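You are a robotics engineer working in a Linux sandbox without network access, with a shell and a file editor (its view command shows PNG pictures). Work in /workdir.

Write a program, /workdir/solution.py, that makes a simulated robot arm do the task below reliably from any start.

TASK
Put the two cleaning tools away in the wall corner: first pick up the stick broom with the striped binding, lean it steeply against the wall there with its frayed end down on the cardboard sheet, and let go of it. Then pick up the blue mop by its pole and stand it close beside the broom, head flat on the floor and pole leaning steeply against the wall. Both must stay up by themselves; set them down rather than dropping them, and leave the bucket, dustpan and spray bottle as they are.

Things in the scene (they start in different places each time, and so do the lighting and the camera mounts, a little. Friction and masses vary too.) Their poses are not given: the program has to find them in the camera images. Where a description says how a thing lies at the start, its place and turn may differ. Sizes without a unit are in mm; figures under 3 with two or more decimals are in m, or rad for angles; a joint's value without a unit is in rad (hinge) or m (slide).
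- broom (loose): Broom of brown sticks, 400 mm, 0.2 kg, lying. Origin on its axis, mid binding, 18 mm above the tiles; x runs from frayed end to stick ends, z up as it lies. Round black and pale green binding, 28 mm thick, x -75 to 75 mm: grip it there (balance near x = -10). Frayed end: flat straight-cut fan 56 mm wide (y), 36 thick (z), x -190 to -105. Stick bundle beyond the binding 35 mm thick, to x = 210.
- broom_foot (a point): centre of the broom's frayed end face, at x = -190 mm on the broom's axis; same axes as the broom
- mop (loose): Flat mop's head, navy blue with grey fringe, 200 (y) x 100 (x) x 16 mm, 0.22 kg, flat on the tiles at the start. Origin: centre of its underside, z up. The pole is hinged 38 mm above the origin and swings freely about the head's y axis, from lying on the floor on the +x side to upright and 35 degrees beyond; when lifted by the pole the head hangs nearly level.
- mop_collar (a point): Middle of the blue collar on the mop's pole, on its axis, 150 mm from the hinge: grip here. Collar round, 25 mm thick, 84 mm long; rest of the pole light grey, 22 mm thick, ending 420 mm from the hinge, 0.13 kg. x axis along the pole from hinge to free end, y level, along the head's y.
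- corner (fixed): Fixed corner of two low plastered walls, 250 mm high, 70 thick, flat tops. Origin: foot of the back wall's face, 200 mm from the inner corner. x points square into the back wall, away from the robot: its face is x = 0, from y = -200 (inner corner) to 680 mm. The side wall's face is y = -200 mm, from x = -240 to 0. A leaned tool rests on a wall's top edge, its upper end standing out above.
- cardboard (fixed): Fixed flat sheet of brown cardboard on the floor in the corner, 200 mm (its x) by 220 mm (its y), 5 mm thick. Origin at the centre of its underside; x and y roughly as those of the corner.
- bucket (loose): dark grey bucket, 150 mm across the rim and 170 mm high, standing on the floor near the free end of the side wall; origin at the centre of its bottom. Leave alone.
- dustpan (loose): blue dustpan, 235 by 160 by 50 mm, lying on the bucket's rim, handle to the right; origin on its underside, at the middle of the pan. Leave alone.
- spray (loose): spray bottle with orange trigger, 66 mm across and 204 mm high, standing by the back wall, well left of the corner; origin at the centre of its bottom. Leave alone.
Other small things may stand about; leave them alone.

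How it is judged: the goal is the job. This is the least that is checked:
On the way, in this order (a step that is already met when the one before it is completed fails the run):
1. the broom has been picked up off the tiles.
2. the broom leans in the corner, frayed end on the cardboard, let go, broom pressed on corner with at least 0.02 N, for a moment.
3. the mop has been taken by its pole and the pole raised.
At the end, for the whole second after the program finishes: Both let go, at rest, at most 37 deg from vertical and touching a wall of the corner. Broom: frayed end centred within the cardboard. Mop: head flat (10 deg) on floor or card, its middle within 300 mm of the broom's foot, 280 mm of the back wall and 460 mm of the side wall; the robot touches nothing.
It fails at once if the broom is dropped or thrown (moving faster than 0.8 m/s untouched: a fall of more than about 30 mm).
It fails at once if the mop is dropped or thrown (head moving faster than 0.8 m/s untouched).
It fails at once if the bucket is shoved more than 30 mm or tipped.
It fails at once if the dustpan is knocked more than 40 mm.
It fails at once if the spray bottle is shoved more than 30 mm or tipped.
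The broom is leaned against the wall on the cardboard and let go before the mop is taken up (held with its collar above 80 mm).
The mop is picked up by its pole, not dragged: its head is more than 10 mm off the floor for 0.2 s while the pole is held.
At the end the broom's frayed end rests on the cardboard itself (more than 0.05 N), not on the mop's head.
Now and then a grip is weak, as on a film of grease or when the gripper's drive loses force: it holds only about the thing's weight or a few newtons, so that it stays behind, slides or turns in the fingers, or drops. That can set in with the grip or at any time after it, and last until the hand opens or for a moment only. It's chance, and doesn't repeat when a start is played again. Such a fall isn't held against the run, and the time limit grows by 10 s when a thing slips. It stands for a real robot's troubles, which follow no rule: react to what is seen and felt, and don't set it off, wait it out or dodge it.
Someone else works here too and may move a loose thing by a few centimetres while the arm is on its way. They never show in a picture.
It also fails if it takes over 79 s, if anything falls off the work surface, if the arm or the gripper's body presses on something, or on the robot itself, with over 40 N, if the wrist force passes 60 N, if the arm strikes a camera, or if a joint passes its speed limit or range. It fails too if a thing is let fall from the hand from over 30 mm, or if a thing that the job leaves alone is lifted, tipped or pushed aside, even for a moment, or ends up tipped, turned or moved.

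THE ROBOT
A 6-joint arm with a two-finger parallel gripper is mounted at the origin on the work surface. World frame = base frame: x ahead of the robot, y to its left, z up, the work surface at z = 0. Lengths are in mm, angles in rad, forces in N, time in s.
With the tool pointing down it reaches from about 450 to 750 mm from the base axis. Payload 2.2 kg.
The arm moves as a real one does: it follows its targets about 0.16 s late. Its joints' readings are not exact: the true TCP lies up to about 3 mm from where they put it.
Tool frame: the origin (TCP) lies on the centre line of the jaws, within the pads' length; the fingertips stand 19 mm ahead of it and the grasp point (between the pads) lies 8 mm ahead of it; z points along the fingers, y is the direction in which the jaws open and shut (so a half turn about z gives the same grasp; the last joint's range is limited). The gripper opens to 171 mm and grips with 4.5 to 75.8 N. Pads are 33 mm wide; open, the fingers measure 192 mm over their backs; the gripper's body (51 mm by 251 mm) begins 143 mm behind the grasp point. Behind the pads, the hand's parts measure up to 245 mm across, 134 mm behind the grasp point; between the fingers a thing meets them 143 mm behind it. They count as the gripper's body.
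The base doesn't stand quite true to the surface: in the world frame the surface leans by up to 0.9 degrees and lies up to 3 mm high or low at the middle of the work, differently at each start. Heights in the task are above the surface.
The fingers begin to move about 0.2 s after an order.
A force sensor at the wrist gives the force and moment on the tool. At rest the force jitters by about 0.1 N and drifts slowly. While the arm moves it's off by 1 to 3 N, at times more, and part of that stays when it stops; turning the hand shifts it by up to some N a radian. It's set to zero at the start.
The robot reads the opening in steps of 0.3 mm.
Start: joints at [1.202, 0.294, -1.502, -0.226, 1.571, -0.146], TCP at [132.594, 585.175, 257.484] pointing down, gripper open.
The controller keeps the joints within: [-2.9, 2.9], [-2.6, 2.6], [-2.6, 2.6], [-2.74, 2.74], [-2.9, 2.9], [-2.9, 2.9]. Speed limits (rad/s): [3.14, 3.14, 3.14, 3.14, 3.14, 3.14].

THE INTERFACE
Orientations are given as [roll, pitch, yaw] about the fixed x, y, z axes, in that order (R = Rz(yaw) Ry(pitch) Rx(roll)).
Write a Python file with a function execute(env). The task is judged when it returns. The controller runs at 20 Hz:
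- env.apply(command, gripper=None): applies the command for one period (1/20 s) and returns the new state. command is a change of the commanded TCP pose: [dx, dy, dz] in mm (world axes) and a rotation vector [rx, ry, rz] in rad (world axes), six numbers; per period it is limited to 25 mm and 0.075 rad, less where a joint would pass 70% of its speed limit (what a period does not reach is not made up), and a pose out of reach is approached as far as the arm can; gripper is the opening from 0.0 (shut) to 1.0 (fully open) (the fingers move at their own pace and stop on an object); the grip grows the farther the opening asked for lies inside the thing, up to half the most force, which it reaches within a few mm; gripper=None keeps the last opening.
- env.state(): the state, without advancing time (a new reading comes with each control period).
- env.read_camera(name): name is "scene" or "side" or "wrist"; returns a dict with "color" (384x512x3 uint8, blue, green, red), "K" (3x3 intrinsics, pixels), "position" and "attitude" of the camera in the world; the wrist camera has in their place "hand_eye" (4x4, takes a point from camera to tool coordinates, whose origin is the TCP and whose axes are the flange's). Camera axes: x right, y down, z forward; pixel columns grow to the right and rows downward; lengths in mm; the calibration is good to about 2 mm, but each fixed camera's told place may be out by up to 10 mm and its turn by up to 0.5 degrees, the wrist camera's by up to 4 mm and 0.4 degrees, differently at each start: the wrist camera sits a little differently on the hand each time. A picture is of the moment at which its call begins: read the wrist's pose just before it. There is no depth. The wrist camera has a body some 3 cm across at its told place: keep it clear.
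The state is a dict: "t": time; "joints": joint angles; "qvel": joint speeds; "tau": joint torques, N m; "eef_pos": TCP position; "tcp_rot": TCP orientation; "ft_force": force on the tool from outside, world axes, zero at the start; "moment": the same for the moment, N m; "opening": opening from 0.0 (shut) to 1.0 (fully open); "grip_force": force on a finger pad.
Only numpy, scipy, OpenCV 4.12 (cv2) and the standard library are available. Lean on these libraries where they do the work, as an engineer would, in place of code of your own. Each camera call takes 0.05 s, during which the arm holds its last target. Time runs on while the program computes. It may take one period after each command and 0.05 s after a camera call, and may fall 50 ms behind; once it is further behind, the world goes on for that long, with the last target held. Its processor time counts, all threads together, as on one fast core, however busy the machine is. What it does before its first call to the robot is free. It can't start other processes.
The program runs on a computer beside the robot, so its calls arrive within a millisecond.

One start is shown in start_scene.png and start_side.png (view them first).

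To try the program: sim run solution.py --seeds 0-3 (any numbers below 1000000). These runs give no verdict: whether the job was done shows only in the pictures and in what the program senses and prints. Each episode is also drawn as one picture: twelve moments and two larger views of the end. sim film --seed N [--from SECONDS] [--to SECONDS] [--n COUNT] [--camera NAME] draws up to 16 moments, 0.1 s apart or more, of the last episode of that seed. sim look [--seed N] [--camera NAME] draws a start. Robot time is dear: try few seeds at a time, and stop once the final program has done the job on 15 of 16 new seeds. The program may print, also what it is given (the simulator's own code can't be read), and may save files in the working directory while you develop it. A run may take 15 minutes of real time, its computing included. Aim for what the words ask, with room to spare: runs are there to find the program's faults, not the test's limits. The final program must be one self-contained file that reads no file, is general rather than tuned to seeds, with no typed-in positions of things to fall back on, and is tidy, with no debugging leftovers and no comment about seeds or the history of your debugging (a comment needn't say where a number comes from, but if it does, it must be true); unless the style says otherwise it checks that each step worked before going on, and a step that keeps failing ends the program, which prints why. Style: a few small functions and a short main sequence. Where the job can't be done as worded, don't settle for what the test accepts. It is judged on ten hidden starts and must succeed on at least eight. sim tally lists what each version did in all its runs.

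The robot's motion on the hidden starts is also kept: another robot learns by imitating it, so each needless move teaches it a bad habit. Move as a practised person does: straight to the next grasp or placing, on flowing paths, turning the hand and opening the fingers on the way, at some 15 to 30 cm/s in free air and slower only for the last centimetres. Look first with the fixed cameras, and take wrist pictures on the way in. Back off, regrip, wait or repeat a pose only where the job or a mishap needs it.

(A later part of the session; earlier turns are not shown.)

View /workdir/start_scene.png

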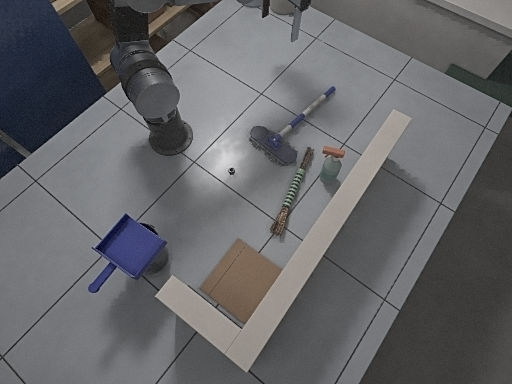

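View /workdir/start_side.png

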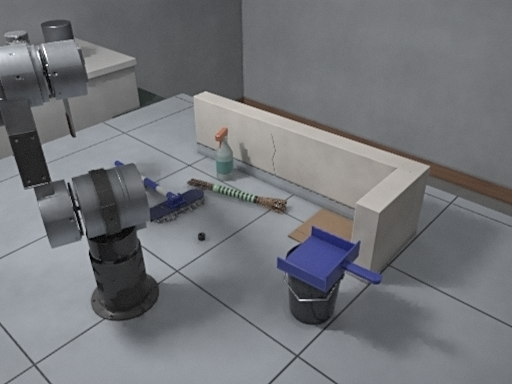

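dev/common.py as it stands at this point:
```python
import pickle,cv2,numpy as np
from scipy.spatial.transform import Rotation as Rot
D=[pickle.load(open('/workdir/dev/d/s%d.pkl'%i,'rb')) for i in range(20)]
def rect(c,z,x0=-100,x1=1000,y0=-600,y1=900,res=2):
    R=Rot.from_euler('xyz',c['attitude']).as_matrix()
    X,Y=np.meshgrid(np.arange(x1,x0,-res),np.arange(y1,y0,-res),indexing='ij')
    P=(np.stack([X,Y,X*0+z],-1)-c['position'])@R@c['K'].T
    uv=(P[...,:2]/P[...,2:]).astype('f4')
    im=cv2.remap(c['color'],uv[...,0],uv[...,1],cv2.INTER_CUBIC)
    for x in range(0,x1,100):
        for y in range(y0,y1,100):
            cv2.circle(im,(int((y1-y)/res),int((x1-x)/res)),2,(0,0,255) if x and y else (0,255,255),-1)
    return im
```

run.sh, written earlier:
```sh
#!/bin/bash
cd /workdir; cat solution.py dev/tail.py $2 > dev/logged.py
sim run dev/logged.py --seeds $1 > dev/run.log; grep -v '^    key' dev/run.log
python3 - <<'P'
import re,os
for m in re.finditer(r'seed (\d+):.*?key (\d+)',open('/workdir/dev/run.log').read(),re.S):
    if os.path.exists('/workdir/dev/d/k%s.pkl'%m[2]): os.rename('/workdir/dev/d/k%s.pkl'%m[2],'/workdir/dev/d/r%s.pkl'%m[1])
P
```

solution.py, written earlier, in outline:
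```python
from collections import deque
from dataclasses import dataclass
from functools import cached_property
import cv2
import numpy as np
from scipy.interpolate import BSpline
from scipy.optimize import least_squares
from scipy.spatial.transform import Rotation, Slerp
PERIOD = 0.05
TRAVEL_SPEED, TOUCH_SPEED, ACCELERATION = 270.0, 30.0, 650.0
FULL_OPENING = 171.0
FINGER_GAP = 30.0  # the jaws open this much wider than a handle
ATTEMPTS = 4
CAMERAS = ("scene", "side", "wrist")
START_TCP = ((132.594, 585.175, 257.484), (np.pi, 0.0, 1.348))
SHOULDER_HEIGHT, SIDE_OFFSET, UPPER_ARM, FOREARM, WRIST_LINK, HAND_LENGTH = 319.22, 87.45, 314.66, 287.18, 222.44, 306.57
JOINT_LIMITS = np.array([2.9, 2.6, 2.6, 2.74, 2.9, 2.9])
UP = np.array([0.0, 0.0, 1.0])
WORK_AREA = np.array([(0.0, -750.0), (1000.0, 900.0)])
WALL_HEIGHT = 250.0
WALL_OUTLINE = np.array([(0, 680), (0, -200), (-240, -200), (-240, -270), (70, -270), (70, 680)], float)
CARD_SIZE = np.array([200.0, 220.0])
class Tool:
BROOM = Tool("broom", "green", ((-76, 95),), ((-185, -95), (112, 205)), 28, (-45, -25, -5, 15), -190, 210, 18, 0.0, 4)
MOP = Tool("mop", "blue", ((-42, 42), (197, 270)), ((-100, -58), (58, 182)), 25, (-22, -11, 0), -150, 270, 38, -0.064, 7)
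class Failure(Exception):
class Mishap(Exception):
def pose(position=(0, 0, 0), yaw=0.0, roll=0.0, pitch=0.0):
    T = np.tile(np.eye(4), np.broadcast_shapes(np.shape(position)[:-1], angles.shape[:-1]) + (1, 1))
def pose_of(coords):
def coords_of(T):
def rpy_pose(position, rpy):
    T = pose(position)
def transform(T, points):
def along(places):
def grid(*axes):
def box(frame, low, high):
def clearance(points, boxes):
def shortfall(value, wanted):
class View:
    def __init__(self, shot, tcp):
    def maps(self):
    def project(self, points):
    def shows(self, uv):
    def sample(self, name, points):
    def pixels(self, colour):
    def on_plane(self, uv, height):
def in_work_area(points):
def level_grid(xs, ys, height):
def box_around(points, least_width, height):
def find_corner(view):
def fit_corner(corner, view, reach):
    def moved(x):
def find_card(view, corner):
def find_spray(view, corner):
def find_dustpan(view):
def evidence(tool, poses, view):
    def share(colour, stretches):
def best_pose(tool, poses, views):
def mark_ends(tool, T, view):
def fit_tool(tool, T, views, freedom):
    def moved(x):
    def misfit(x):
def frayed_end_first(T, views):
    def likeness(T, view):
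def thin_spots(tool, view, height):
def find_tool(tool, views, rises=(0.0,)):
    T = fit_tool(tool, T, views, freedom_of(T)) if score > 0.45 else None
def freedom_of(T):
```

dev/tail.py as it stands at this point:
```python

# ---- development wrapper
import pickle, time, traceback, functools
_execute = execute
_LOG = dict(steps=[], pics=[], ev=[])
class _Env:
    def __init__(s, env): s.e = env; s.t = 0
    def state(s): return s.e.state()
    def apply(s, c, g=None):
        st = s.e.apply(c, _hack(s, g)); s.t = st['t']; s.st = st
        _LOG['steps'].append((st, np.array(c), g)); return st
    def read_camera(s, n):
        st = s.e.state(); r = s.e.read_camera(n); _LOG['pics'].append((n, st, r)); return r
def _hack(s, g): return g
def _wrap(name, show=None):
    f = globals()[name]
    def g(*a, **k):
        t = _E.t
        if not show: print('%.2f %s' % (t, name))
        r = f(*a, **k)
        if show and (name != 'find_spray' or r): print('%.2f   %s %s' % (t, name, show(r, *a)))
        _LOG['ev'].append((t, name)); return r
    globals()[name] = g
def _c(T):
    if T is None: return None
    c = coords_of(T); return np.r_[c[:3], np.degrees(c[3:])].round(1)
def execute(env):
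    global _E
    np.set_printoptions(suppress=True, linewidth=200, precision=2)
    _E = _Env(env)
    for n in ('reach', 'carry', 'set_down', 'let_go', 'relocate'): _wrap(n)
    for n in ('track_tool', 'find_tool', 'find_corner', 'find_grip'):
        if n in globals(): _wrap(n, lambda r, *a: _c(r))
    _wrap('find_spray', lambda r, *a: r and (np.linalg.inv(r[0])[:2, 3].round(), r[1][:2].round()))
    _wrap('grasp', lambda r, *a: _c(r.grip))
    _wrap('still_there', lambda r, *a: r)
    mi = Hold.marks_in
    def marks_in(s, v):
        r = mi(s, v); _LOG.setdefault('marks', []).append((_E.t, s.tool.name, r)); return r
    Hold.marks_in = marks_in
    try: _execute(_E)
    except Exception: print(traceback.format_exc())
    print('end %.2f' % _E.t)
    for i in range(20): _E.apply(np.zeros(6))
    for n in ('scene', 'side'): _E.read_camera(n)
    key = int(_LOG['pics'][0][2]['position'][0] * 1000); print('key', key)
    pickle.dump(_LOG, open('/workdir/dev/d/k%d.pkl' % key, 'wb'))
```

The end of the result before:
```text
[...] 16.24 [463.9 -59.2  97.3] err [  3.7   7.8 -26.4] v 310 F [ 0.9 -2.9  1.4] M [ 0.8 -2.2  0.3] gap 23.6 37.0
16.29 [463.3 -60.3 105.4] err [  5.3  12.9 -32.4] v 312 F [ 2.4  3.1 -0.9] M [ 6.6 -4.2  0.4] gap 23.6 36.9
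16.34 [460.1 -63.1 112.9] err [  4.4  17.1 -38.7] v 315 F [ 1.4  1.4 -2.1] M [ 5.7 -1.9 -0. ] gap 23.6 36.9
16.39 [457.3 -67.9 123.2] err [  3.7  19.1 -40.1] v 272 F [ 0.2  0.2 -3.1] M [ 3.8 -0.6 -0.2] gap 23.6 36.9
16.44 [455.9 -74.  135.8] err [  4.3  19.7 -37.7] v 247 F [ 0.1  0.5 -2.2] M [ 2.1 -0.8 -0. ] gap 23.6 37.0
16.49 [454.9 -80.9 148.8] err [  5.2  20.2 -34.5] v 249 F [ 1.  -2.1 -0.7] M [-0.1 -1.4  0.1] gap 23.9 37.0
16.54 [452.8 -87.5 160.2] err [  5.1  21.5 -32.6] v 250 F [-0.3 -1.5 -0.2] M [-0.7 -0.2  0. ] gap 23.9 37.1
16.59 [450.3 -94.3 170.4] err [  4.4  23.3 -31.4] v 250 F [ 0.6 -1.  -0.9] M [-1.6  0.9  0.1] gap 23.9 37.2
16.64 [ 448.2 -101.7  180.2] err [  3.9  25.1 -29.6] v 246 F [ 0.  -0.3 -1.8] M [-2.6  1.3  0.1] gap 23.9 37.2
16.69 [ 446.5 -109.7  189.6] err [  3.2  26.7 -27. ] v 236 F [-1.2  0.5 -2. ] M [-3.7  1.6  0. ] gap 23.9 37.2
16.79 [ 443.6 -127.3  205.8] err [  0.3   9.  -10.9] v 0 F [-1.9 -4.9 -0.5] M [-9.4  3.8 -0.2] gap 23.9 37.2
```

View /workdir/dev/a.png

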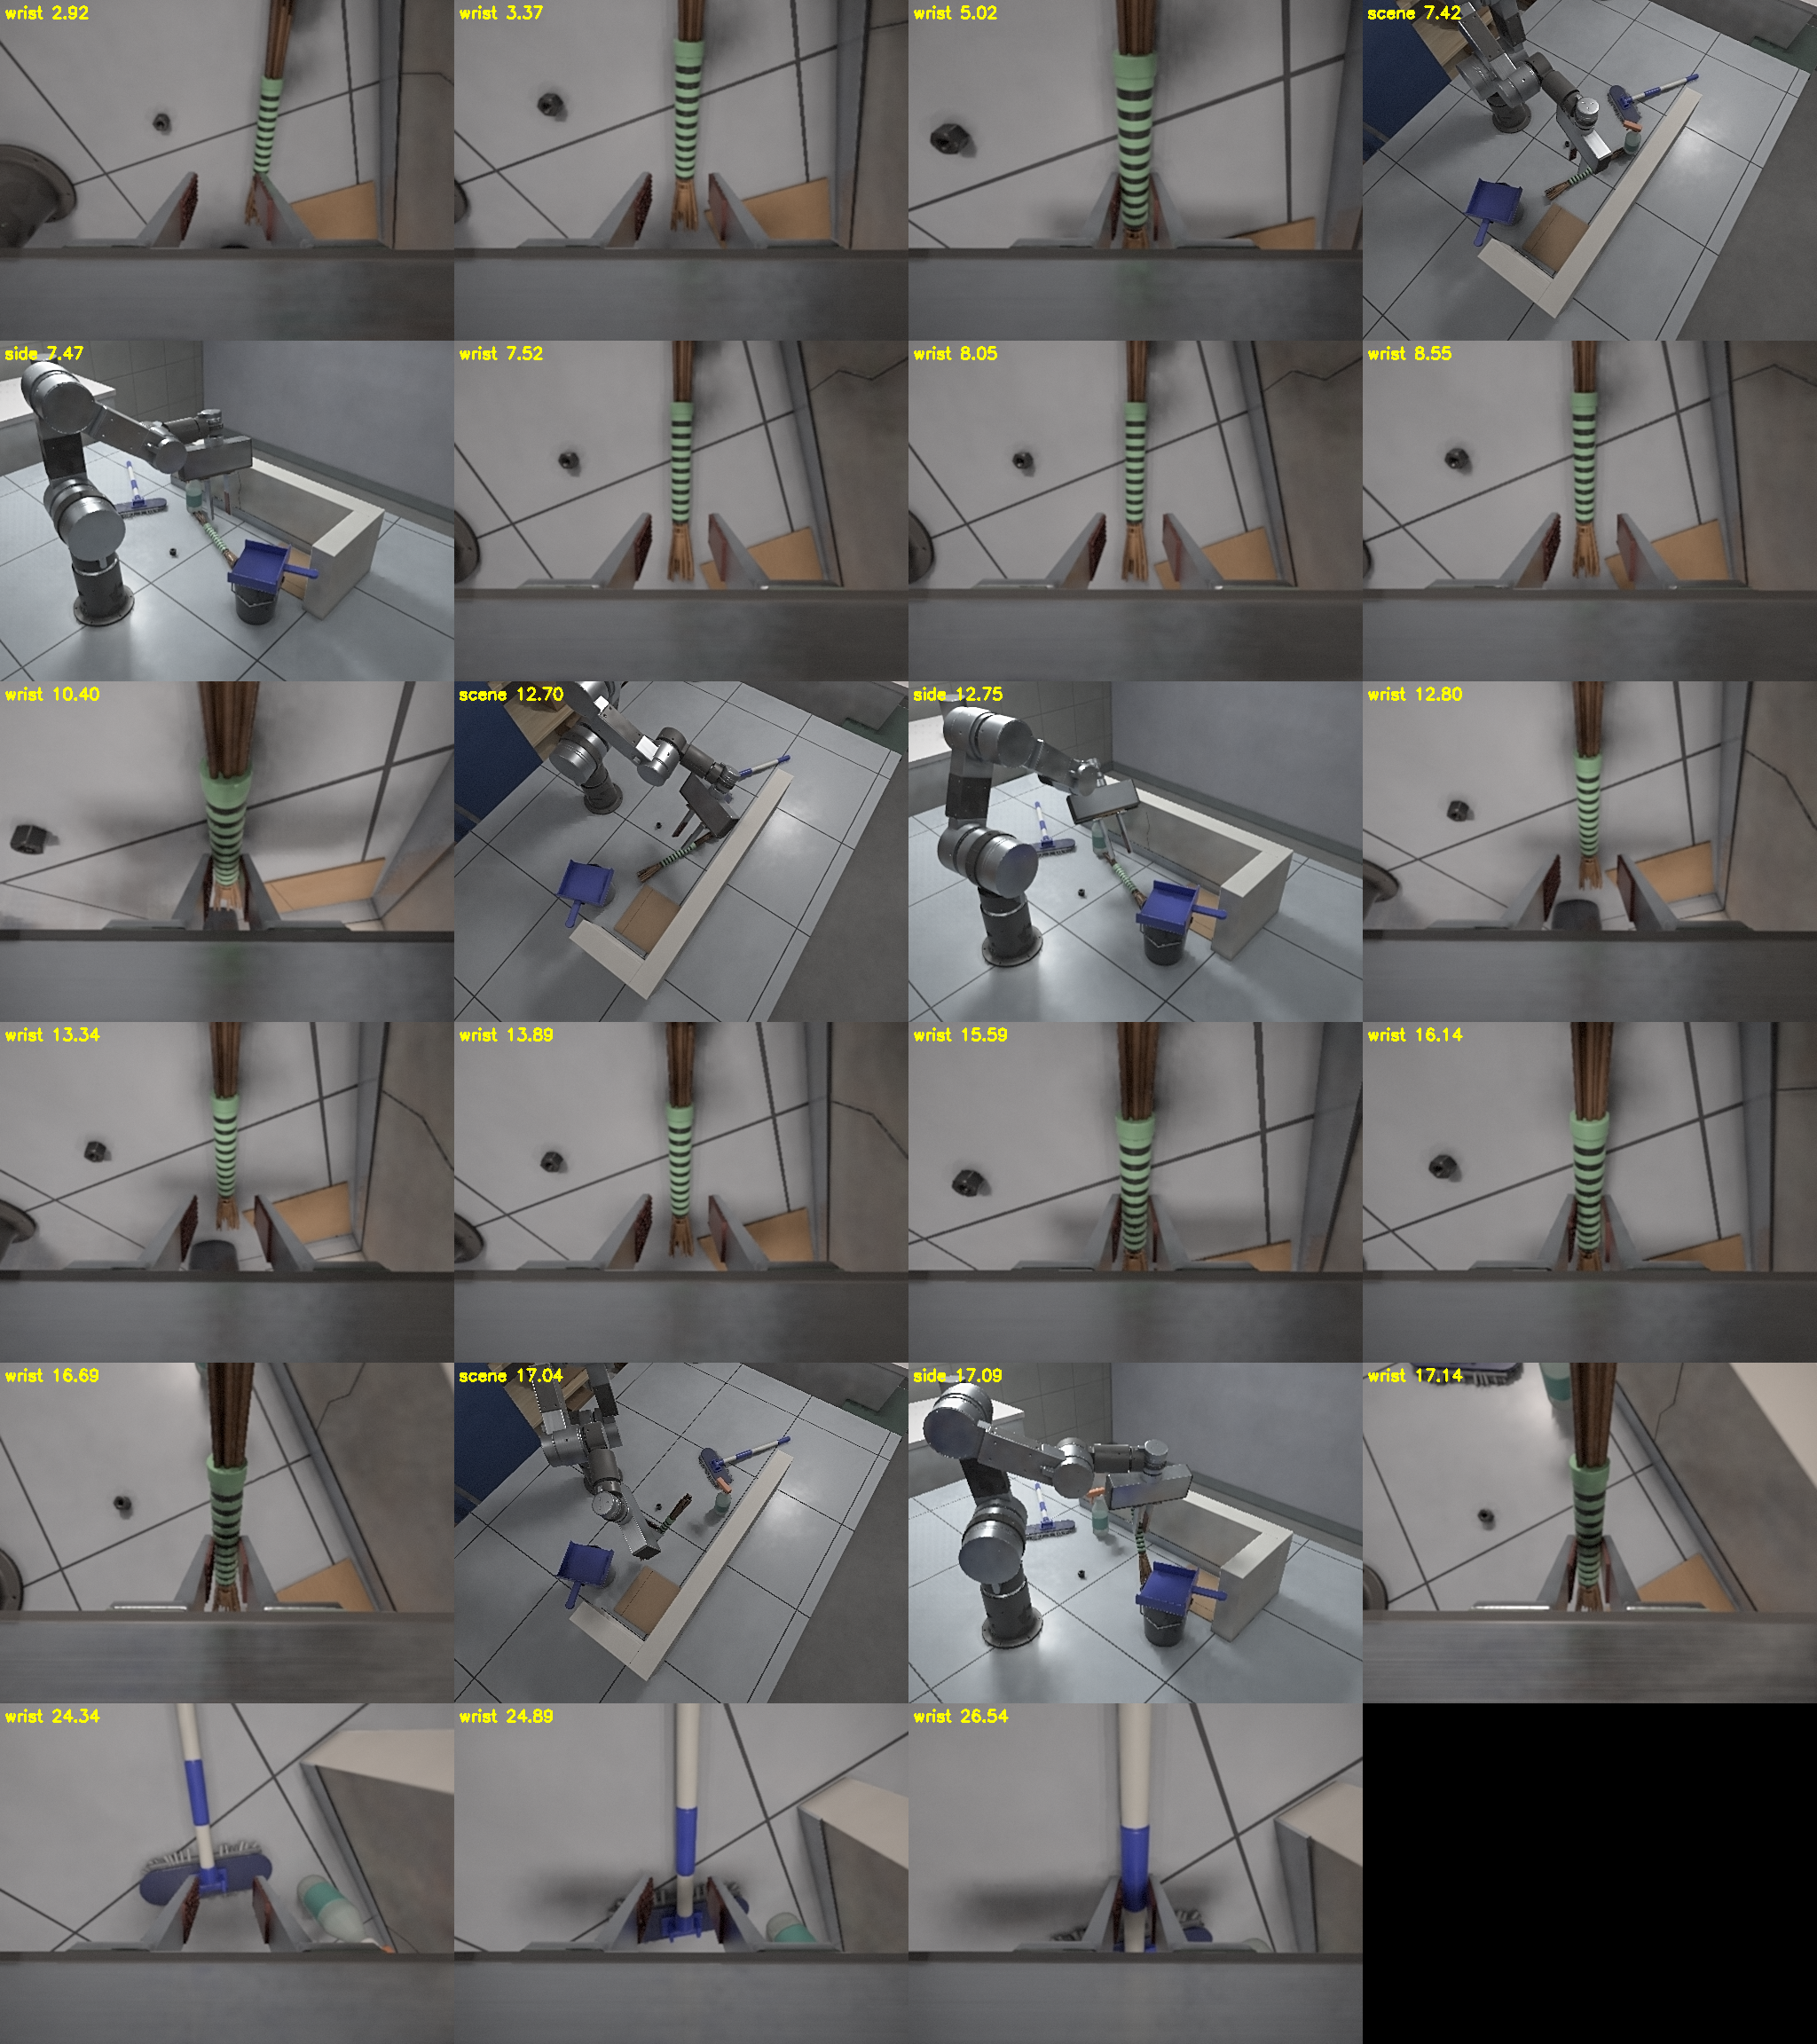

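```bash
cd /workdir/dev; python3 - <<'E'
t=open('tail.py').read()
t=t.replace("_LOG['steps'].append((st, np.array(c), g)); return st","_put('steps', (st, np.array(c), g)); return st")
t=t.replace("_LOG['pics'].append((n, st, r)); return r","_put('pics', (n, st, r)); return r")
t=t.replace("_LOG['ev'].append((t, name)); return r","return r").replace("_LOG.setdefault('marks', []).append((_E.t, s.tool.name, r))","_put('marks', (_E.t, s.tool.name, r))")
t=t.replace("_LOG = dict(steps=[], pics=[], ev=[])","""_F = None
def _put(k, v):
    global _F
    if _F is None:
        key = int(v[2]['position'][0] * 1000); print('key', key); _F = open('/workdir/dev/d/k%d.pkl' % key, 'wb')
    pickle.dump((k, v), _F); _F.flush()""")
t=t[:t.index("    key = int(_LOG")]
open('tail.py','w').write(t)
r=open('run.sh').read()
r=r.replace("import re,os","import re,os,pickle")
r=r[:r.index("    if os.path.exists")]+'''    L={}; n='/workdir/dev/d/k%s.pkl'%m[2]; f=open(n,'rb')
    try:
        while 1: k,v=pickle.load(f); L.setdefault(k,[]).append(v)
    except Exception: pass
    pickle.dump(L,open('/workdir/dev/d/r%s.pkl'%m[1],'wb')); os.remove(n)
P
'''
open('run.sh','w').write(r)
E
./run.sh 1; cat > jt.py <<'E'
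import sys;sys.path.insert(0,'/workdir')
from common import *
from solution import *
np.set_printoptions(precision=2,suppress=True,linewidth=220)
L=pickle.load(open('d/r%s.pkl'%sys.argv[1],'rb'));T=rpy_pose(*START_TCP);q0=joints_for((T@TCP_TO_HAND)[None])[0]
rng=[tuple(map(float,a.split('-'))) for a in sys.argv[2:]]
for s,c,g in L['steps']:
    T[:3,3]+=c[:3];T[:3,:3]=Rotation.from_rotvec(c[3:]).as_matrix()@T[:3,:3]
    q,m,_=joints_for((T@TCP_TO_HAND)[None])
    if any(a<=s['t']<=b for a,b in rng): print('%.2f'%s['t'],s['eef_pos'].round(),'err',(s['eef_pos']-T[:3,3]).round(1),q[0],s['joints']-q[0],m,'dq %.3f'%np.abs(q-q0).max(),s['ft_force'].round(1))
    q0=q
E
python3 jt.py 1 12-20.1 | awk 'NR%2==0 || NR>135'
```

```text
seed 1: ran (31.42 s, 0.72 s of it while the program computed)
  peaks (forces smoothed over 0.04 s; joint_speed as a share of its limit): {'wrist_N': 10.21, 'joint_speed': 0.51}
  printed:
    0.00   find_corner [ 665.5 -155.1    0.    -0.5    0.     0. ]
    0.00   find_spray (array([583., 294.]), array([34., 34.]))
    0.00   find_tool [480.6  22.2  18.   64.7   0.    0. ]
    0.00   find_tool [430.  498.2  28.8  86.6  -0.1   3.7]
    0.00 reach
    2.74   track_tool [472.   20.6  17.9  65.    0.   -0. ]
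    3.19   track_tool [470.6  18.7  18.   64.5   0.   -0. ]
    0.00   grasp [-24.9   0.    2.4   0.   -0.1  20. ]
    4.84 carry
    the broom slipped out of the hand
    5.74 let_go
    7.39 relocate
    7.79   find_tool [463.9  25.4  18.   63.4  -0.    0. ]
    7.79 reach
    9.37   track_tool [461.7  23.3  18.1  63.1  -0.    0. ]
    9.77   track_tool [461.5  21.8  18.1  63.2  -0.    0. ]
    7.79   grasp [-4.9  0.   3.3  0.  -0.1 25. ]
    11.47 carry
    14.12 set_down
    floor True 2.08845504016503
    wall True err mm 0.3714265769426423 19.09538328472445
    16.07 let_go
    16.97   still_there True
    16.97 reach
    20.07   track_tool [422.6 491.1  29.3  86.5  -0.1   3.7]
    20.47   track_tool [423.2 487.5  29.5  86.3  -0.1   3.7]
    16.97   grasp [-11.1  -0.   -3.6   0.   -0.1  25. ]
    22.12 carry
    25.62 set_down
    floor True 30.691459467708825
    wall True err mm 3.139434017533251 19.802006008832862
    27.67 let_go
    28.92   still_there True
    28.92   still_there True
    both tools lean in the corner
    end 28.92
seed 1 drawn, picture: /workdir/pics/film_29_1.png
1 run
12.12 [457.  11.  87.] err [  1.8   7.3 -30.6] [-0.15  0.12 -2.28 -0.82  1.52 -1.25] [ 0.1   0.13  0.06 -0.01 -0.12  0.1 ] [0.32] dq 0.071 [ 0.8 -1.2 -0.7]
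12.22 [454.   7. 105.] err [  0.1  16.6 -44.2] [-0.27 -0.01 -2.31 -0.75  1.66 -1.35] [ 0.15  0.18  0.05 -0.07 -0.17  0.13] [0.29] dq 0.068 [ 0.9  2.3 -2.8]
12.32 [453.  -4. 132.] err [ -4.3  20.1 -41.9] [-0.37 -0.08 -2.3  -0.68  1.76 -1.42] [ 0.16  0.14  0.01 -0.1  -0.17  0.12] [0.3] dq 0.051 [-0.3 -0.3 -3.1]
12.42 [457. -18. 160.] err [-10.1  22.5 -32.1] [-0.46 -0.11 -2.28 -0.63  1.86 -1.45] [ 0.14  0.07 -0.02 -0.08 -0.16  0.07] [0.32] dq 0.044 [-1.2 -0.9  1.4]
12.52 [463. -32. 180.] err [-18.7  25.  -24. ] [-0.53 -0.09 -2.26 -0.64  1.93 -1.43] [ 0.12  0.01 -0.03 -0.03 -0.13  0.01] [0.34] dq 0.034 [-2.3  0.2  0.9]
12.67 [479. -57. 201.] err [-21.3  20.3 -12.1] [-0.58 -0.05 -2.25 -0.71  1.99 -1.37] [ 0.07 -0.04 -0.02  0.05 -0.09 -0.05] [0.35] dq 0.044 [-0.1 -2.9  0.2]
12.77 [493. -70. 209.] err [-29.1  29.  -11.5] [-0.62  0.   -2.25 -0.82  2.05 -1.27] [ 0.07 -0.08 -0.01  0.13 -0.09 -0.11] [0.35] dq 0.063 [-1.9 -0.6 -0.9]
12.87 [511. -89. 217.] err [-25.8  27.3  -9. ] [-0.65  0.05 -2.27 -0.95  2.08 -1.18] [ 0.06 -0.08  0.01  0.17 -0.07 -0.13] [0.33] dq 0.063 [ 0.9 -0.6 -2.6]
12.97 [ 527. -107.  223.] err [-21.2  23.6  -7.5] [-0.68  0.11 -2.29 -1.09  2.11 -1.09] [ 0.04 -0.09  0.03  0.2  -0.06 -0.14] [0.31] dq 0.071 [ 0.4 -0.2 -0.6]
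13.07 [ 540. -124.  228.] err [-17.1  19.8  -6.7] [-0.69  0.17 -2.31 -1.23  2.13 -1.01] [ 0.03 -0.09  0.03  0.21 -0.05 -0.14] [0.29] dq 0.071 [-0.2 -0.5 -2. ]
13.22 [ 555. -143.  232.] err [-11.6  12.8  -5.7] [-0.71  0.24 -2.33 -1.4   2.14 -0.91] [ 0.02 -0.08  0.02  0.19 -0.02 -0.12] [0.27] dq 0.100 [ 0.9 -1.6 -1.9]
13.32 [ 562. -153.  237.] err [-11.4  14.4  -3.7] [-0.71  0.33 -2.35 -1.58  2.14 -0.8 ] [ 0.01 -0.12  0.02  0.25 -0.01 -0.14] [0.25] dq 0.084 [ 0.7  1.4 -1.8]
13.42 [ 570. -164.  241.] err [-9.  10.7 -1. ] [-0.71  0.4  -2.35 -1.73  2.13 -0.72] [ 0.   -0.12  0.01  0.24 -0.   -0.13] [0.25] dq 0.071 [-0.8 -0.9 -2.3]
13.52 [ 576. -173.  241.] err [-8.3  8.8  0.5] [-0.71  0.49 -2.35 -1.87  2.12 -0.65] [-0.   -0.13  0.    0.23  0.01 -0.13] [0.25] dq 0.071 [-0.6 -0.2 -2.6]
13.62 [ 581. -180.  242.] err [-8.   6.1  4.9] [-0.7   0.57 -2.34 -2.    2.1  -0.58] [-0.01 -0.14 -0.01  0.21  0.02 -0.12] [0.26] dq 0.061 [-1.  -0.8 -1.4]
13.77 [ 588. -188.  235.] err [-8.5  2.9  8.8] [-0.69  0.68 -2.3  -2.13  2.07 -0.51] [-0.02 -0.13 -0.03  0.16  0.02 -0.09] [0.3] dq 0.080 [ 0.1 -0.2 -3.7]
13.87 [ 593. -191.  232.] err [-7.   0.7 13.1] [-0.68  0.74 -2.28 -2.18  2.06 -0.49] [-0.02 -0.11 -0.03  0.11  0.02 -0.06] [0.32] dq 0.024 [-0.1  0.4 -0.8]
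13.97 [ 597. -193.  222.] err [-5.5 -1.  10. ] [-0.68  0.77 -2.27 -2.2   2.06 -0.48] [-0.01 -0.07 -0.03  0.07  0.01 -0.03] [0.33] dq 0.014 [-0.8  0.6 -2.9]
14.07 [ 600. -194.  215.] err [-4.  -1.6  7. ] [-0.67  0.79 -2.26 -2.21  2.05 -0.47] [-0.01 -0.05 -0.02  0.04  0.   -0.02] [0.34] dq 0.008 [-0.7 -0.2 -2.4]
14.22 [ 603. -194.  209.] err [-1.6 -1.7  4. ] [-0.67  0.81 -2.25 -2.22  2.05 -0.47] [-0.   -0.02 -0.01  0.02 -0.   -0.  ] [0.35] dq 0.006 [-0.3 -0.1 -2.7]
14.32 [ 605. -194.  207.] err [-0.5 -1.1  5.3] [-0.67  0.82 -2.25 -2.23  2.05 -0.47] [-0.   -0.02 -0.01  0.02 -0.   -0.  ] [0.35] dq 0.006 [-0.8  0.2 -2. ]
14.42 [ 605. -193.  204.] err [-0.1 -0.8  5.7] [-0.67  0.83 -2.25 -2.24  2.05 -0.47] [-0.   -0.02 -0.01  0.01 -0.   -0.  ] [0.35] dq 0.006 [-0.9  0.2 -2.5]
14.52 [ 605. -193.  201.] err [-0.1 -0.6  5.3] [-0.67  0.84 -2.24 -2.25  2.05 -0.47] [-0.   -0.02 -0.01  0.01 -0.   -0.  ] [0.36] dq 0.006 [-0.9  0.6 -2.3]
14.62 [ 605. -193.  198.] err [-0.  -0.4  5. ] [-0.67  0.86 -2.24 -2.26  2.05 -0.47] [-0.   -0.02 -0.01  0.01 -0.   -0.  ] [0.36] dq 0.006 [-0.5  0.5 -2.4]
14.72 [ 605. -193.  194.] err [-0.  -0.3  4.8] [-0.67  0.87 -2.24 -2.27  2.05 -0.47] [-0.   -0.02 -0.01  0.01 -0.   -0.  ] [0.36] dq 0.006 [-0.6  0.  -2. ]
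14.82 [ 605. -193.  191.] err [-0.  -0.3  4.7] [-0.67  0.88 -2.23 -2.28  2.05 -0.47] [-0.   -0.02 -0.01  0.01 -0.   -0.  ] [0.37] dq 0.006 [-0.6 -0.1 -2.3]
14.92 [ 605. -193.  188.] err [ 0.  -0.2  4.7] [-0.67  0.89 -2.23 -2.29  2.05 -0.47] [-0.   -0.02 -0.01  0.01 -0.   -0.  ] [0.37] dq 0.006 [-0.7  0.5 -2.2]
15.02 [ 606. -193.  187.] err [0.5 0.1 6.3] [-0.67  0.9  -2.22 -2.3   2.05 -0.47] [-0.   -0.02 -0.    0.01  0.    0.  ] [0.38] dq 0.006 [-1.2 -0.4  3. ]
15.12 [ 606. -192.  186.] err [ 0.6  0.2 -0.8] [-0.67  0.88 -2.23 -2.28  2.06 -0.47] [-0.    0.01  0.   -0.01  0.    0.  ] [0.37] dq 0.000 [-1.6  0.3  7.3]
15.27 [ 606. -193.  187.] err [ 0.4 -0.2 -0.4] [-0.67  0.88 -2.23 -2.28  2.06 -0.47] [-0.  0.  0. -0.  0.  0.] [0.37] dq 0.000 [-1.4  0.3  0.5]
15.37 [ 606. -193.  187.] err [-1.4 -0.2 -0.1] [-0.67  0.87 -2.23 -2.26  2.05 -0.47] [-0.    0.01 -0.   -0.02  0.01 -0.  ] [0.37] dq 0.011 [-0.9 -0.4  0.7]
15.47 [ 607. -193.  187.] err [-2.4  0.  -0. ] [-0.66  0.86 -2.22 -2.24  2.04 -0.47] [-0.01  0.02 -0.01 -0.03  0.01 -0.  ] [0.38] dq 0.011 [-0.5 -0.7  1.5]
15.57 [ 608. -193.  186.] err [-2.7  0.   0. ] [-0.66  0.85 -2.22 -2.22  2.03 -0.47] [-0.01  0.02 -0.01 -0.03  0.01 -0.  ] [0.38] dq 0.011 [-0.6 -0.4  0.4]
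15.67 [ 610. -193.  186.] err [-2.7  0.   0.1] [-0.65  0.84 -2.21 -2.19  2.03 -0.47] [-0.01  0.02 -0.01 -0.03  0.01 -0.  ] [0.39] dq 0.011 [-0.9 -0.4 -0.1]
15.77 [ 611. -193.  186.] err [-2.8  0.   0.1] [-0.65  0.83 -2.21 -2.17  2.02 -0.47] [-0.01  0.02 -0.01 -0.03  0.01 -0.  ] [0.39] dq 0.011 [-0.6  0.1 -0.5]
15.87 [ 613. -193.  186.] err [-2.8  0.   0.1] [-0.64  0.82 -2.2  -2.15  2.01 -0.47] [-0.01  0.02 -0.01 -0.03  0.01 -0.  ] [0.4] dq 0.011 [-1.1 -0.9 -0.1]
15.97 [ 615. -193.  185.] err [-2.8  0.   0.1] [-0.64  0.81 -2.2  -2.12  2.   -0.47] [-0.01  0.02 -0.01 -0.03  0.01 -0.  ] [0.4] dq 0.011 [-1.  -0.6  0.2]
16.07 [ 616. -193.  186.] err [ 1.2 -0.2  0.2] [-0.64  0.82 -2.21 -2.15  2.01 -0.47] [ 0.   -0.    0.    0.01 -0.    0.  ] [0.39] dq 0.036 [-12.5   0.7   2.8]
16.17 [ 616. -193.  186.] err [ 1.3 -0.3  0.6] [-0.64  0.82 -2.21 -2.15  2.01 -0.47] [ 0.   -0.01  0.    0.01 -0.    0.  ] [0.39] dq 0.000 [-4.7 -0.2 -0.1]
16.27 [ 616. -193.  186.] err [0.8 0.1 0.5] [-0.64  0.82 -2.21 -2.15  2.01 -0.47] [ 0.   -0.    0.    0.01 -0.    0.  ] [0.39] dq 0.000 [-3.   0.3 -0.9]
16.37 [ 616. -192.  186.] err [0.7 0.7 0.6] [-0.64  0.82 -2.21 -2.15  2.01 -0.47] [ 0. -0.  0.  0.  0.  0.] [0.39] dq 0.000 [-0.7  0.2  0. ]
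16.47 [ 615. -192.  186.] err [ 1.8  0.4 -1. ] [-0.65  0.81 -2.21 -2.15  2.01 -0.47] [ 0.    0.01  0.01  0.   -0.    0.  ] [0.39] dq 0.006 [-0.4  0.1 -0.3]
16.57 [ 614. -192.  185.] err [ 4.5  0.4 -5.4] [-0.65  0.79 -2.23 -2.15  2.02 -0.48] [ 0.01  0.02  0.02 -0.   -0.    0.01] [0.37] dq 0.012 [-0.6  0.1 -1.3]
16.67 [ 611. -192.  188.] err [ 10.5   0.3 -11.2] [-0.66  0.75 -2.27 -2.14  2.02 -0.49] [ 0.02  0.05  0.05 -0.01 -0.01  0.01] [0.33] dq 0.025 [ 0.  -0.2 -0.7]
16.77 [ 604. -192.  195.] err [ 17.5  -0.  -17.8] [-0.69  0.68 -2.33 -2.12  2.04 -0.51] [ 0.03  0.09  0.08 -0.02 -0.02  0.02] [0.27] dq 0.039 [ 0.3 -0.1 -1. ]
16.87 [ 592. -192.  207.] err [ 23.9  -0.4 -23.7] [-0.71  0.58 -2.41 -2.09  2.06 -0.53] [ 0.04  0.13  0.1  -0.04 -0.02  0.03] [0.19] dq 0.051 [ 0.5  0.2 -1.9]
16.97 [ 577. -193.  222.] err [ 23.5  -0.8 -22.4] [-0.74  0.49 -2.46 -2.04  2.07 -0.56] [ 0.04  0.14  0.09 -0.06 -0.02  0.03] [0.14] dq 0.042 [-0.8 -1.   1.4]
17.12 [ 559. -192.  243.] err [ 13.4  -5.  -10.5] [-0.75  0.41 -2.49 -1.98  2.08 -0.57] [ 0.02  0.1   0.05 -0.08 -0.01  0.03] [0.11] dq 0.044 [-0.9  0.4  0.4]
17.22 [ 550. -189.  249.] err [ 11.2 -13.  -13.7] [-0.74  0.3  -2.52 -1.87  2.08 -0.6 ] [-0.    0.14  0.04 -0.13 -0.    0.03] [0.08] dq 0.061 [-0.9 -0.4 -1.7]
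17.32 [ 542. -182.  257.] err [  9.4 -19.4 -14.2] [-0.72  0.18 -2.53 -1.73  2.07 -0.63] [-0.02  0.17  0.02 -0.18  0.01  0.04] [0.07] dq 0.071 [-0.5 -1.1 -1.7]
17.42 [ 536. -170.  267.] err [  7.9 -22.4 -12.1] [-0.7   0.08 -2.53 -1.59  2.06 -0.65] [-0.03  0.17  0.01 -0.21  0.01  0.04] [0.07] dq 0.071 [-1.1 -0.6 -0.8]
17.52 [ 531. -156.  276.] err [  6.8 -24.2 -10.4] [-0.67 -0.02 -2.51 -1.44  2.04 -0.67] [-0.04  0.16 -0.01 -0.22  0.02  0.03] [0.09] dq 0.071 [ 0.1  0.3 -0.3]
17.62 [ 526. -140.  282.] err [  5.6 -25.3 -10.9] [-0.64 -0.11 -2.49 -1.3   2.02 -0.69] [-0.05  0.14 -0.03 -0.22  0.02  0.03] [0.09] dq 0.071 [-1.3  0.5 -1.1]
17.72 [ 522. -123.  289.] err [  5.2 -27.5 -11.1] [-0.6  -0.19 -2.46 -1.16  2.   -0.7 ] [-0.06  0.12 -0.05 -0.22  0.03  0.03] [0.07] dq 0.071 [ 0.3  1.  -0.4]
17.82 [ 518. -106.  296.] err [  5.  -30.6 -11.7] [-0.55 -0.25 -2.41 -1.02  1.98 -0.71] [-0.07  0.1  -0.07 -0.22  0.04  0.02] [0.07] dq 0.071 [-0.4 -0.1 -1.5]
17.92 [515. -86. 302.] err [  5.2 -34.8 -12.6] [-0.49 -0.3  -2.36 -0.88  1.94 -0.72] [-0.08  0.08 -0.09 -0.22  0.05  0.02] [0.07] dq 0.070 [ 0.2  0.1 -0.5]
18.02 [511. -63. 309.] err [  5.3 -37.9 -12.6] [-0.43 -0.33 -2.29 -0.75  1.91 -0.73] [-0.1   0.05 -0.1  -0.21  0.05  0.01] [0.09] dq 0.062 [-0.6 -0.1 -0.1]
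18.12 [508. -39. 317.] err [  5.4 -39.3 -11.5] [-0.36 -0.34 -2.22 -0.64  1.87 -0.73] [-0.11  0.02 -0.11 -0.19  0.06  0.  ] [0.12] dq 0.054 [ 0.4 -0.3  0.5]
18.22 [504. -13. 323.] err [  5.2 -39.9 -10.2] [-0.28 -0.33 -2.15 -0.54  1.83 -0.72] [-0.11 -0.   -0.12 -0.17  0.06 -0.  ] [0.17] dq 0.048 [ 0.3 -0.3  1.1]
18.32 [500.  13. 329.] err [  5.  -40.3  -8.7] [-0.21 -0.31 -2.08 -0.45  1.8  -0.71] [-0.12 -0.02 -0.12 -0.15  0.06 -0.01] [0.23] dq 0.043 [ 1.   0.9 -0.6]
18.42 [496.  39. 334.] err [  4.8 -40.7  -6.1] [-0.13 -0.28 -2.01 -0.37  1.76 -0.7 ] [-0.12 -0.04 -0.12 -0.13  0.06 -0.01] [0.3] dq 0.038 [ 0.  -0.9  0.6]
18.52 [492.  65. 338.] err [  4.6 -41.1  -3.9] [-0.06 -0.25 -1.93 -0.3   1.72 -0.69] [-0.12 -0.06 -0.12 -0.12  0.06 -0.02] [0.39] dq 0.038 [-0.7  0.1  1.4]
18.62 [489.  91. 340.] err [  4.4 -41.4  -1.6] [ 0.02 -0.2  -1.86 -0.24  1.69 -0.68] [-0.12 -0.07 -0.12 -0.11  0.06 -0.02] [0.49] dq 0.038 [-0.1  0.2  0.4]
18.72 [485. 118. 340.] err [  4.3 -41.6   1. ] [ 0.1  -0.15 -1.79 -0.18  1.66 -0.67] [-0.12 -0.08 -0.12 -0.1   0.06 -0.02] [0.6] dq 0.037 [-0.3 -1.7  0.6]
18.82 [481. 144. 339.] err [  4.3 -41.6   3.7] [ 0.17 -0.09 -1.72 -0.13  1.62 -0.65] [-0.12 -0.09 -0.12 -0.09  0.05 -0.02] [0.72] dq 0.036 [-0.4 -1.1  0.4]
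18.92 [477. 171. 336.] err [  4.2 -41.5   6.2] [ 0.24 -0.03 -1.64 -0.08  1.59 -0.64] [-0.11 -0.1  -0.12 -0.08  0.05 -0.02] [0.85] dq 0.036 [-0.2 -0.5  0.5]
19.02 [473. 197. 331.] err [  4.2 -41.3   8.5] [ 0.31  0.04 -1.57 -0.03  1.56 -0.63] [-0.11 -0.11 -0.12 -0.08  0.05 -0.02] [0.99] dq 0.037 [-0.4 -0.1  0.7]
19.12 [470. 223. 325.] err [  4.2 -41.   10.5] [ 0.37  0.11 -1.49  0.01  1.54 -0.62] [-0.1  -0.11 -0.13 -0.07  0.05 -0.02] [1.11] dq 0.039 [-0.6 -1.  -0.6]
19.17 [468. 236. 322.] err [  4.2 -40.9  11.3] [ 0.4   0.14 -1.46  0.04  1.52 -0.62] [-0.1  -0.12 -0.13 -0.07  0.05 -0.02] [1.14] dq 0.039 [-0.9 -1.8  0.5]
19.22 [466. 249. 318.] err [  4.2 -40.7  12.2] [ 0.43  0.18 -1.41  0.06  1.51 -0.61] [-0.1  -0.12 -0.13 -0.07  0.05 -0.01] [1.19] dq 0.041 [ 0.4 -0.3  0.9]
19.27 [464. 261. 314.] err [  4.2 -40.5  12.9] [ 0.46  0.22 -1.37  0.08  1.5  -0.61] [-0.1  -0.12 -0.13 -0.07  0.05 -0.01] [1.23] dq 0.042 [ 1.1 -0.7 -0.4]
19.32 [463. 274. 309.] err [  4.2 -40.3  13.6] [ 0.49  0.26 -1.33  0.1   1.48 -0.61] [-0.1  -0.12 -0.14 -0.07  0.05 -0.01] [1.23] dq 0.043 [ 0.7 -1.1  0.3]
19.37 [461. 287. 304.] err [  4.2 -40.1  14.4] [ 0.52  0.3  -1.29  0.13  1.47 -0.6 ] [-0.09 -0.13 -0.14 -0.07  0.04 -0.01] [1.15] dq 0.044 [ 0.2 -1.1  0.3]
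19.42 [459. 299. 299.] err [  4.2 -39.8  15.2] [ 0.55  0.34 -1.24  0.15  1.46 -0.6 ] [-0.09 -0.13 -0.14 -0.07  0.04 -0.01] [1.07] dq 0.045 [0.3 0.1 0.7]
19.47 [457. 311. 294.] err [  4.3 -39.4  16.1] [ 0.57  0.38 -1.19  0.17  1.44 -0.6 ] [-0.09 -0.13 -0.15 -0.07  0.04 -0.01] [0.99] dq 0.046 [-0.5 -0.3  0.3]
19.52 [456. 324. 289.] err [  4.3 -38.9  17.1] [ 0.6   0.43 -1.15  0.2   1.43 -0.6 ] [-0.09 -0.13 -0.15 -0.07  0.04 -0.01] [0.91] dq 0.047 [-0.1  0.8  0.4]
19.57 [454. 336. 283.] err [  4.3 -38.4  18.2] [ 0.62  0.47 -1.1   0.22  1.42 -0.6 ] [-0.08 -0.13 -0.15 -0.07  0.04 -0.01] [0.84] dq 0.048 [ 0.2 -0.1 -0.3]
19.62 [452. 348. 277.] err [  4.3 -37.7  19.3] [ 0.65  0.51 -1.05  0.24  1.41 -0.59] [-0.08 -0.14 -0.16 -0.07  0.04 -0.01] [0.76] dq 0.048 [-1.   0.2  0.8]
19.67 [450. 360. 270.] err [  4.3 -36.9  20.5] [ 0.67  0.56 -1.    0.26  1.39 -0.59] [-0.08 -0.14 -0.16 -0.07  0.04 -0.01] [0.69] dq 0.048 [-1.7 -0.4  0.9]
19.72 [449. 371. 263.] err [  4.3 -36.   21.8] [ 0.69  0.6  -0.96  0.28  1.38 -0.59] [-0.07 -0.14 -0.16 -0.07  0.04 -0.01] [0.62] dq 0.048 [-0.8 -0.1  1.1]
19.77 [447. 383. 255.] err [  4.2 -34.9  23.1] [ 0.71  0.64 -0.91  0.3   1.37 -0.59] [-0.07 -0.14 -0.16 -0.07  0.04 -0.  ] [0.56] dq 0.047 [ 1.2 -0.8  0.6]
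19.82 [445. 394. 248.] err [  4.1 -33.7  24.4] [ 0.73  0.69 -0.86  0.32  1.36 -0.59] [-0.07 -0.14 -0.16 -0.06  0.04 -0.  ] [0.5] dq 0.046 [ 1.5 -0.4  0.6]
19.87 [444. 404. 239.] err [  3.9 -32.3  25.8] [ 0.75  0.73 -0.82  0.33  1.35 -0.59] [-0.06 -0.14 -0.15 -0.06  0.04 -0.  ] [0.45] dq 0.044 [0.5 0.2 0.4]
19.92 [442. 415. 230.] err [  3.7 -30.7  27.2] [ 0.76  0.77 -0.78  0.35  1.34 -0.59] [-0.06 -0.14 -0.15 -0.05  0.04 -0.  ] [0.4] dq 0.043 [ 0.1 -0.   0.9]
19.97 [441. 424. 221.] err [  3.4 -28.9  28.6] [ 0.78  0.82 -0.74  0.36  1.33 -0.59] [-0.06 -0.13 -0.14 -0.05  0.04 -0.  ] [0.35] dq 0.041 [0.4 1.1 0.9]
20.02 [439. 434. 211.] err [  3.1 -27.   29.9] [ 0.79  0.86 -0.7   0.36  1.32 -0.59] [-0.05 -0.13 -0.13 -0.04  0.04 -0.  ] [0.32] dq 0.040 [-0.5  0.8 -0.1]
20.07 [437. 442. 200.] err [  2.8 -24.9  31.2] [ 0.8   0.89 -0.67  0.37  1.31 -0.59] [-0.05 -0.13 -0.12 -0.03  0.03 -0.  ] [0.29] dq 0.037 [-1.4  0.2  1.3]
```

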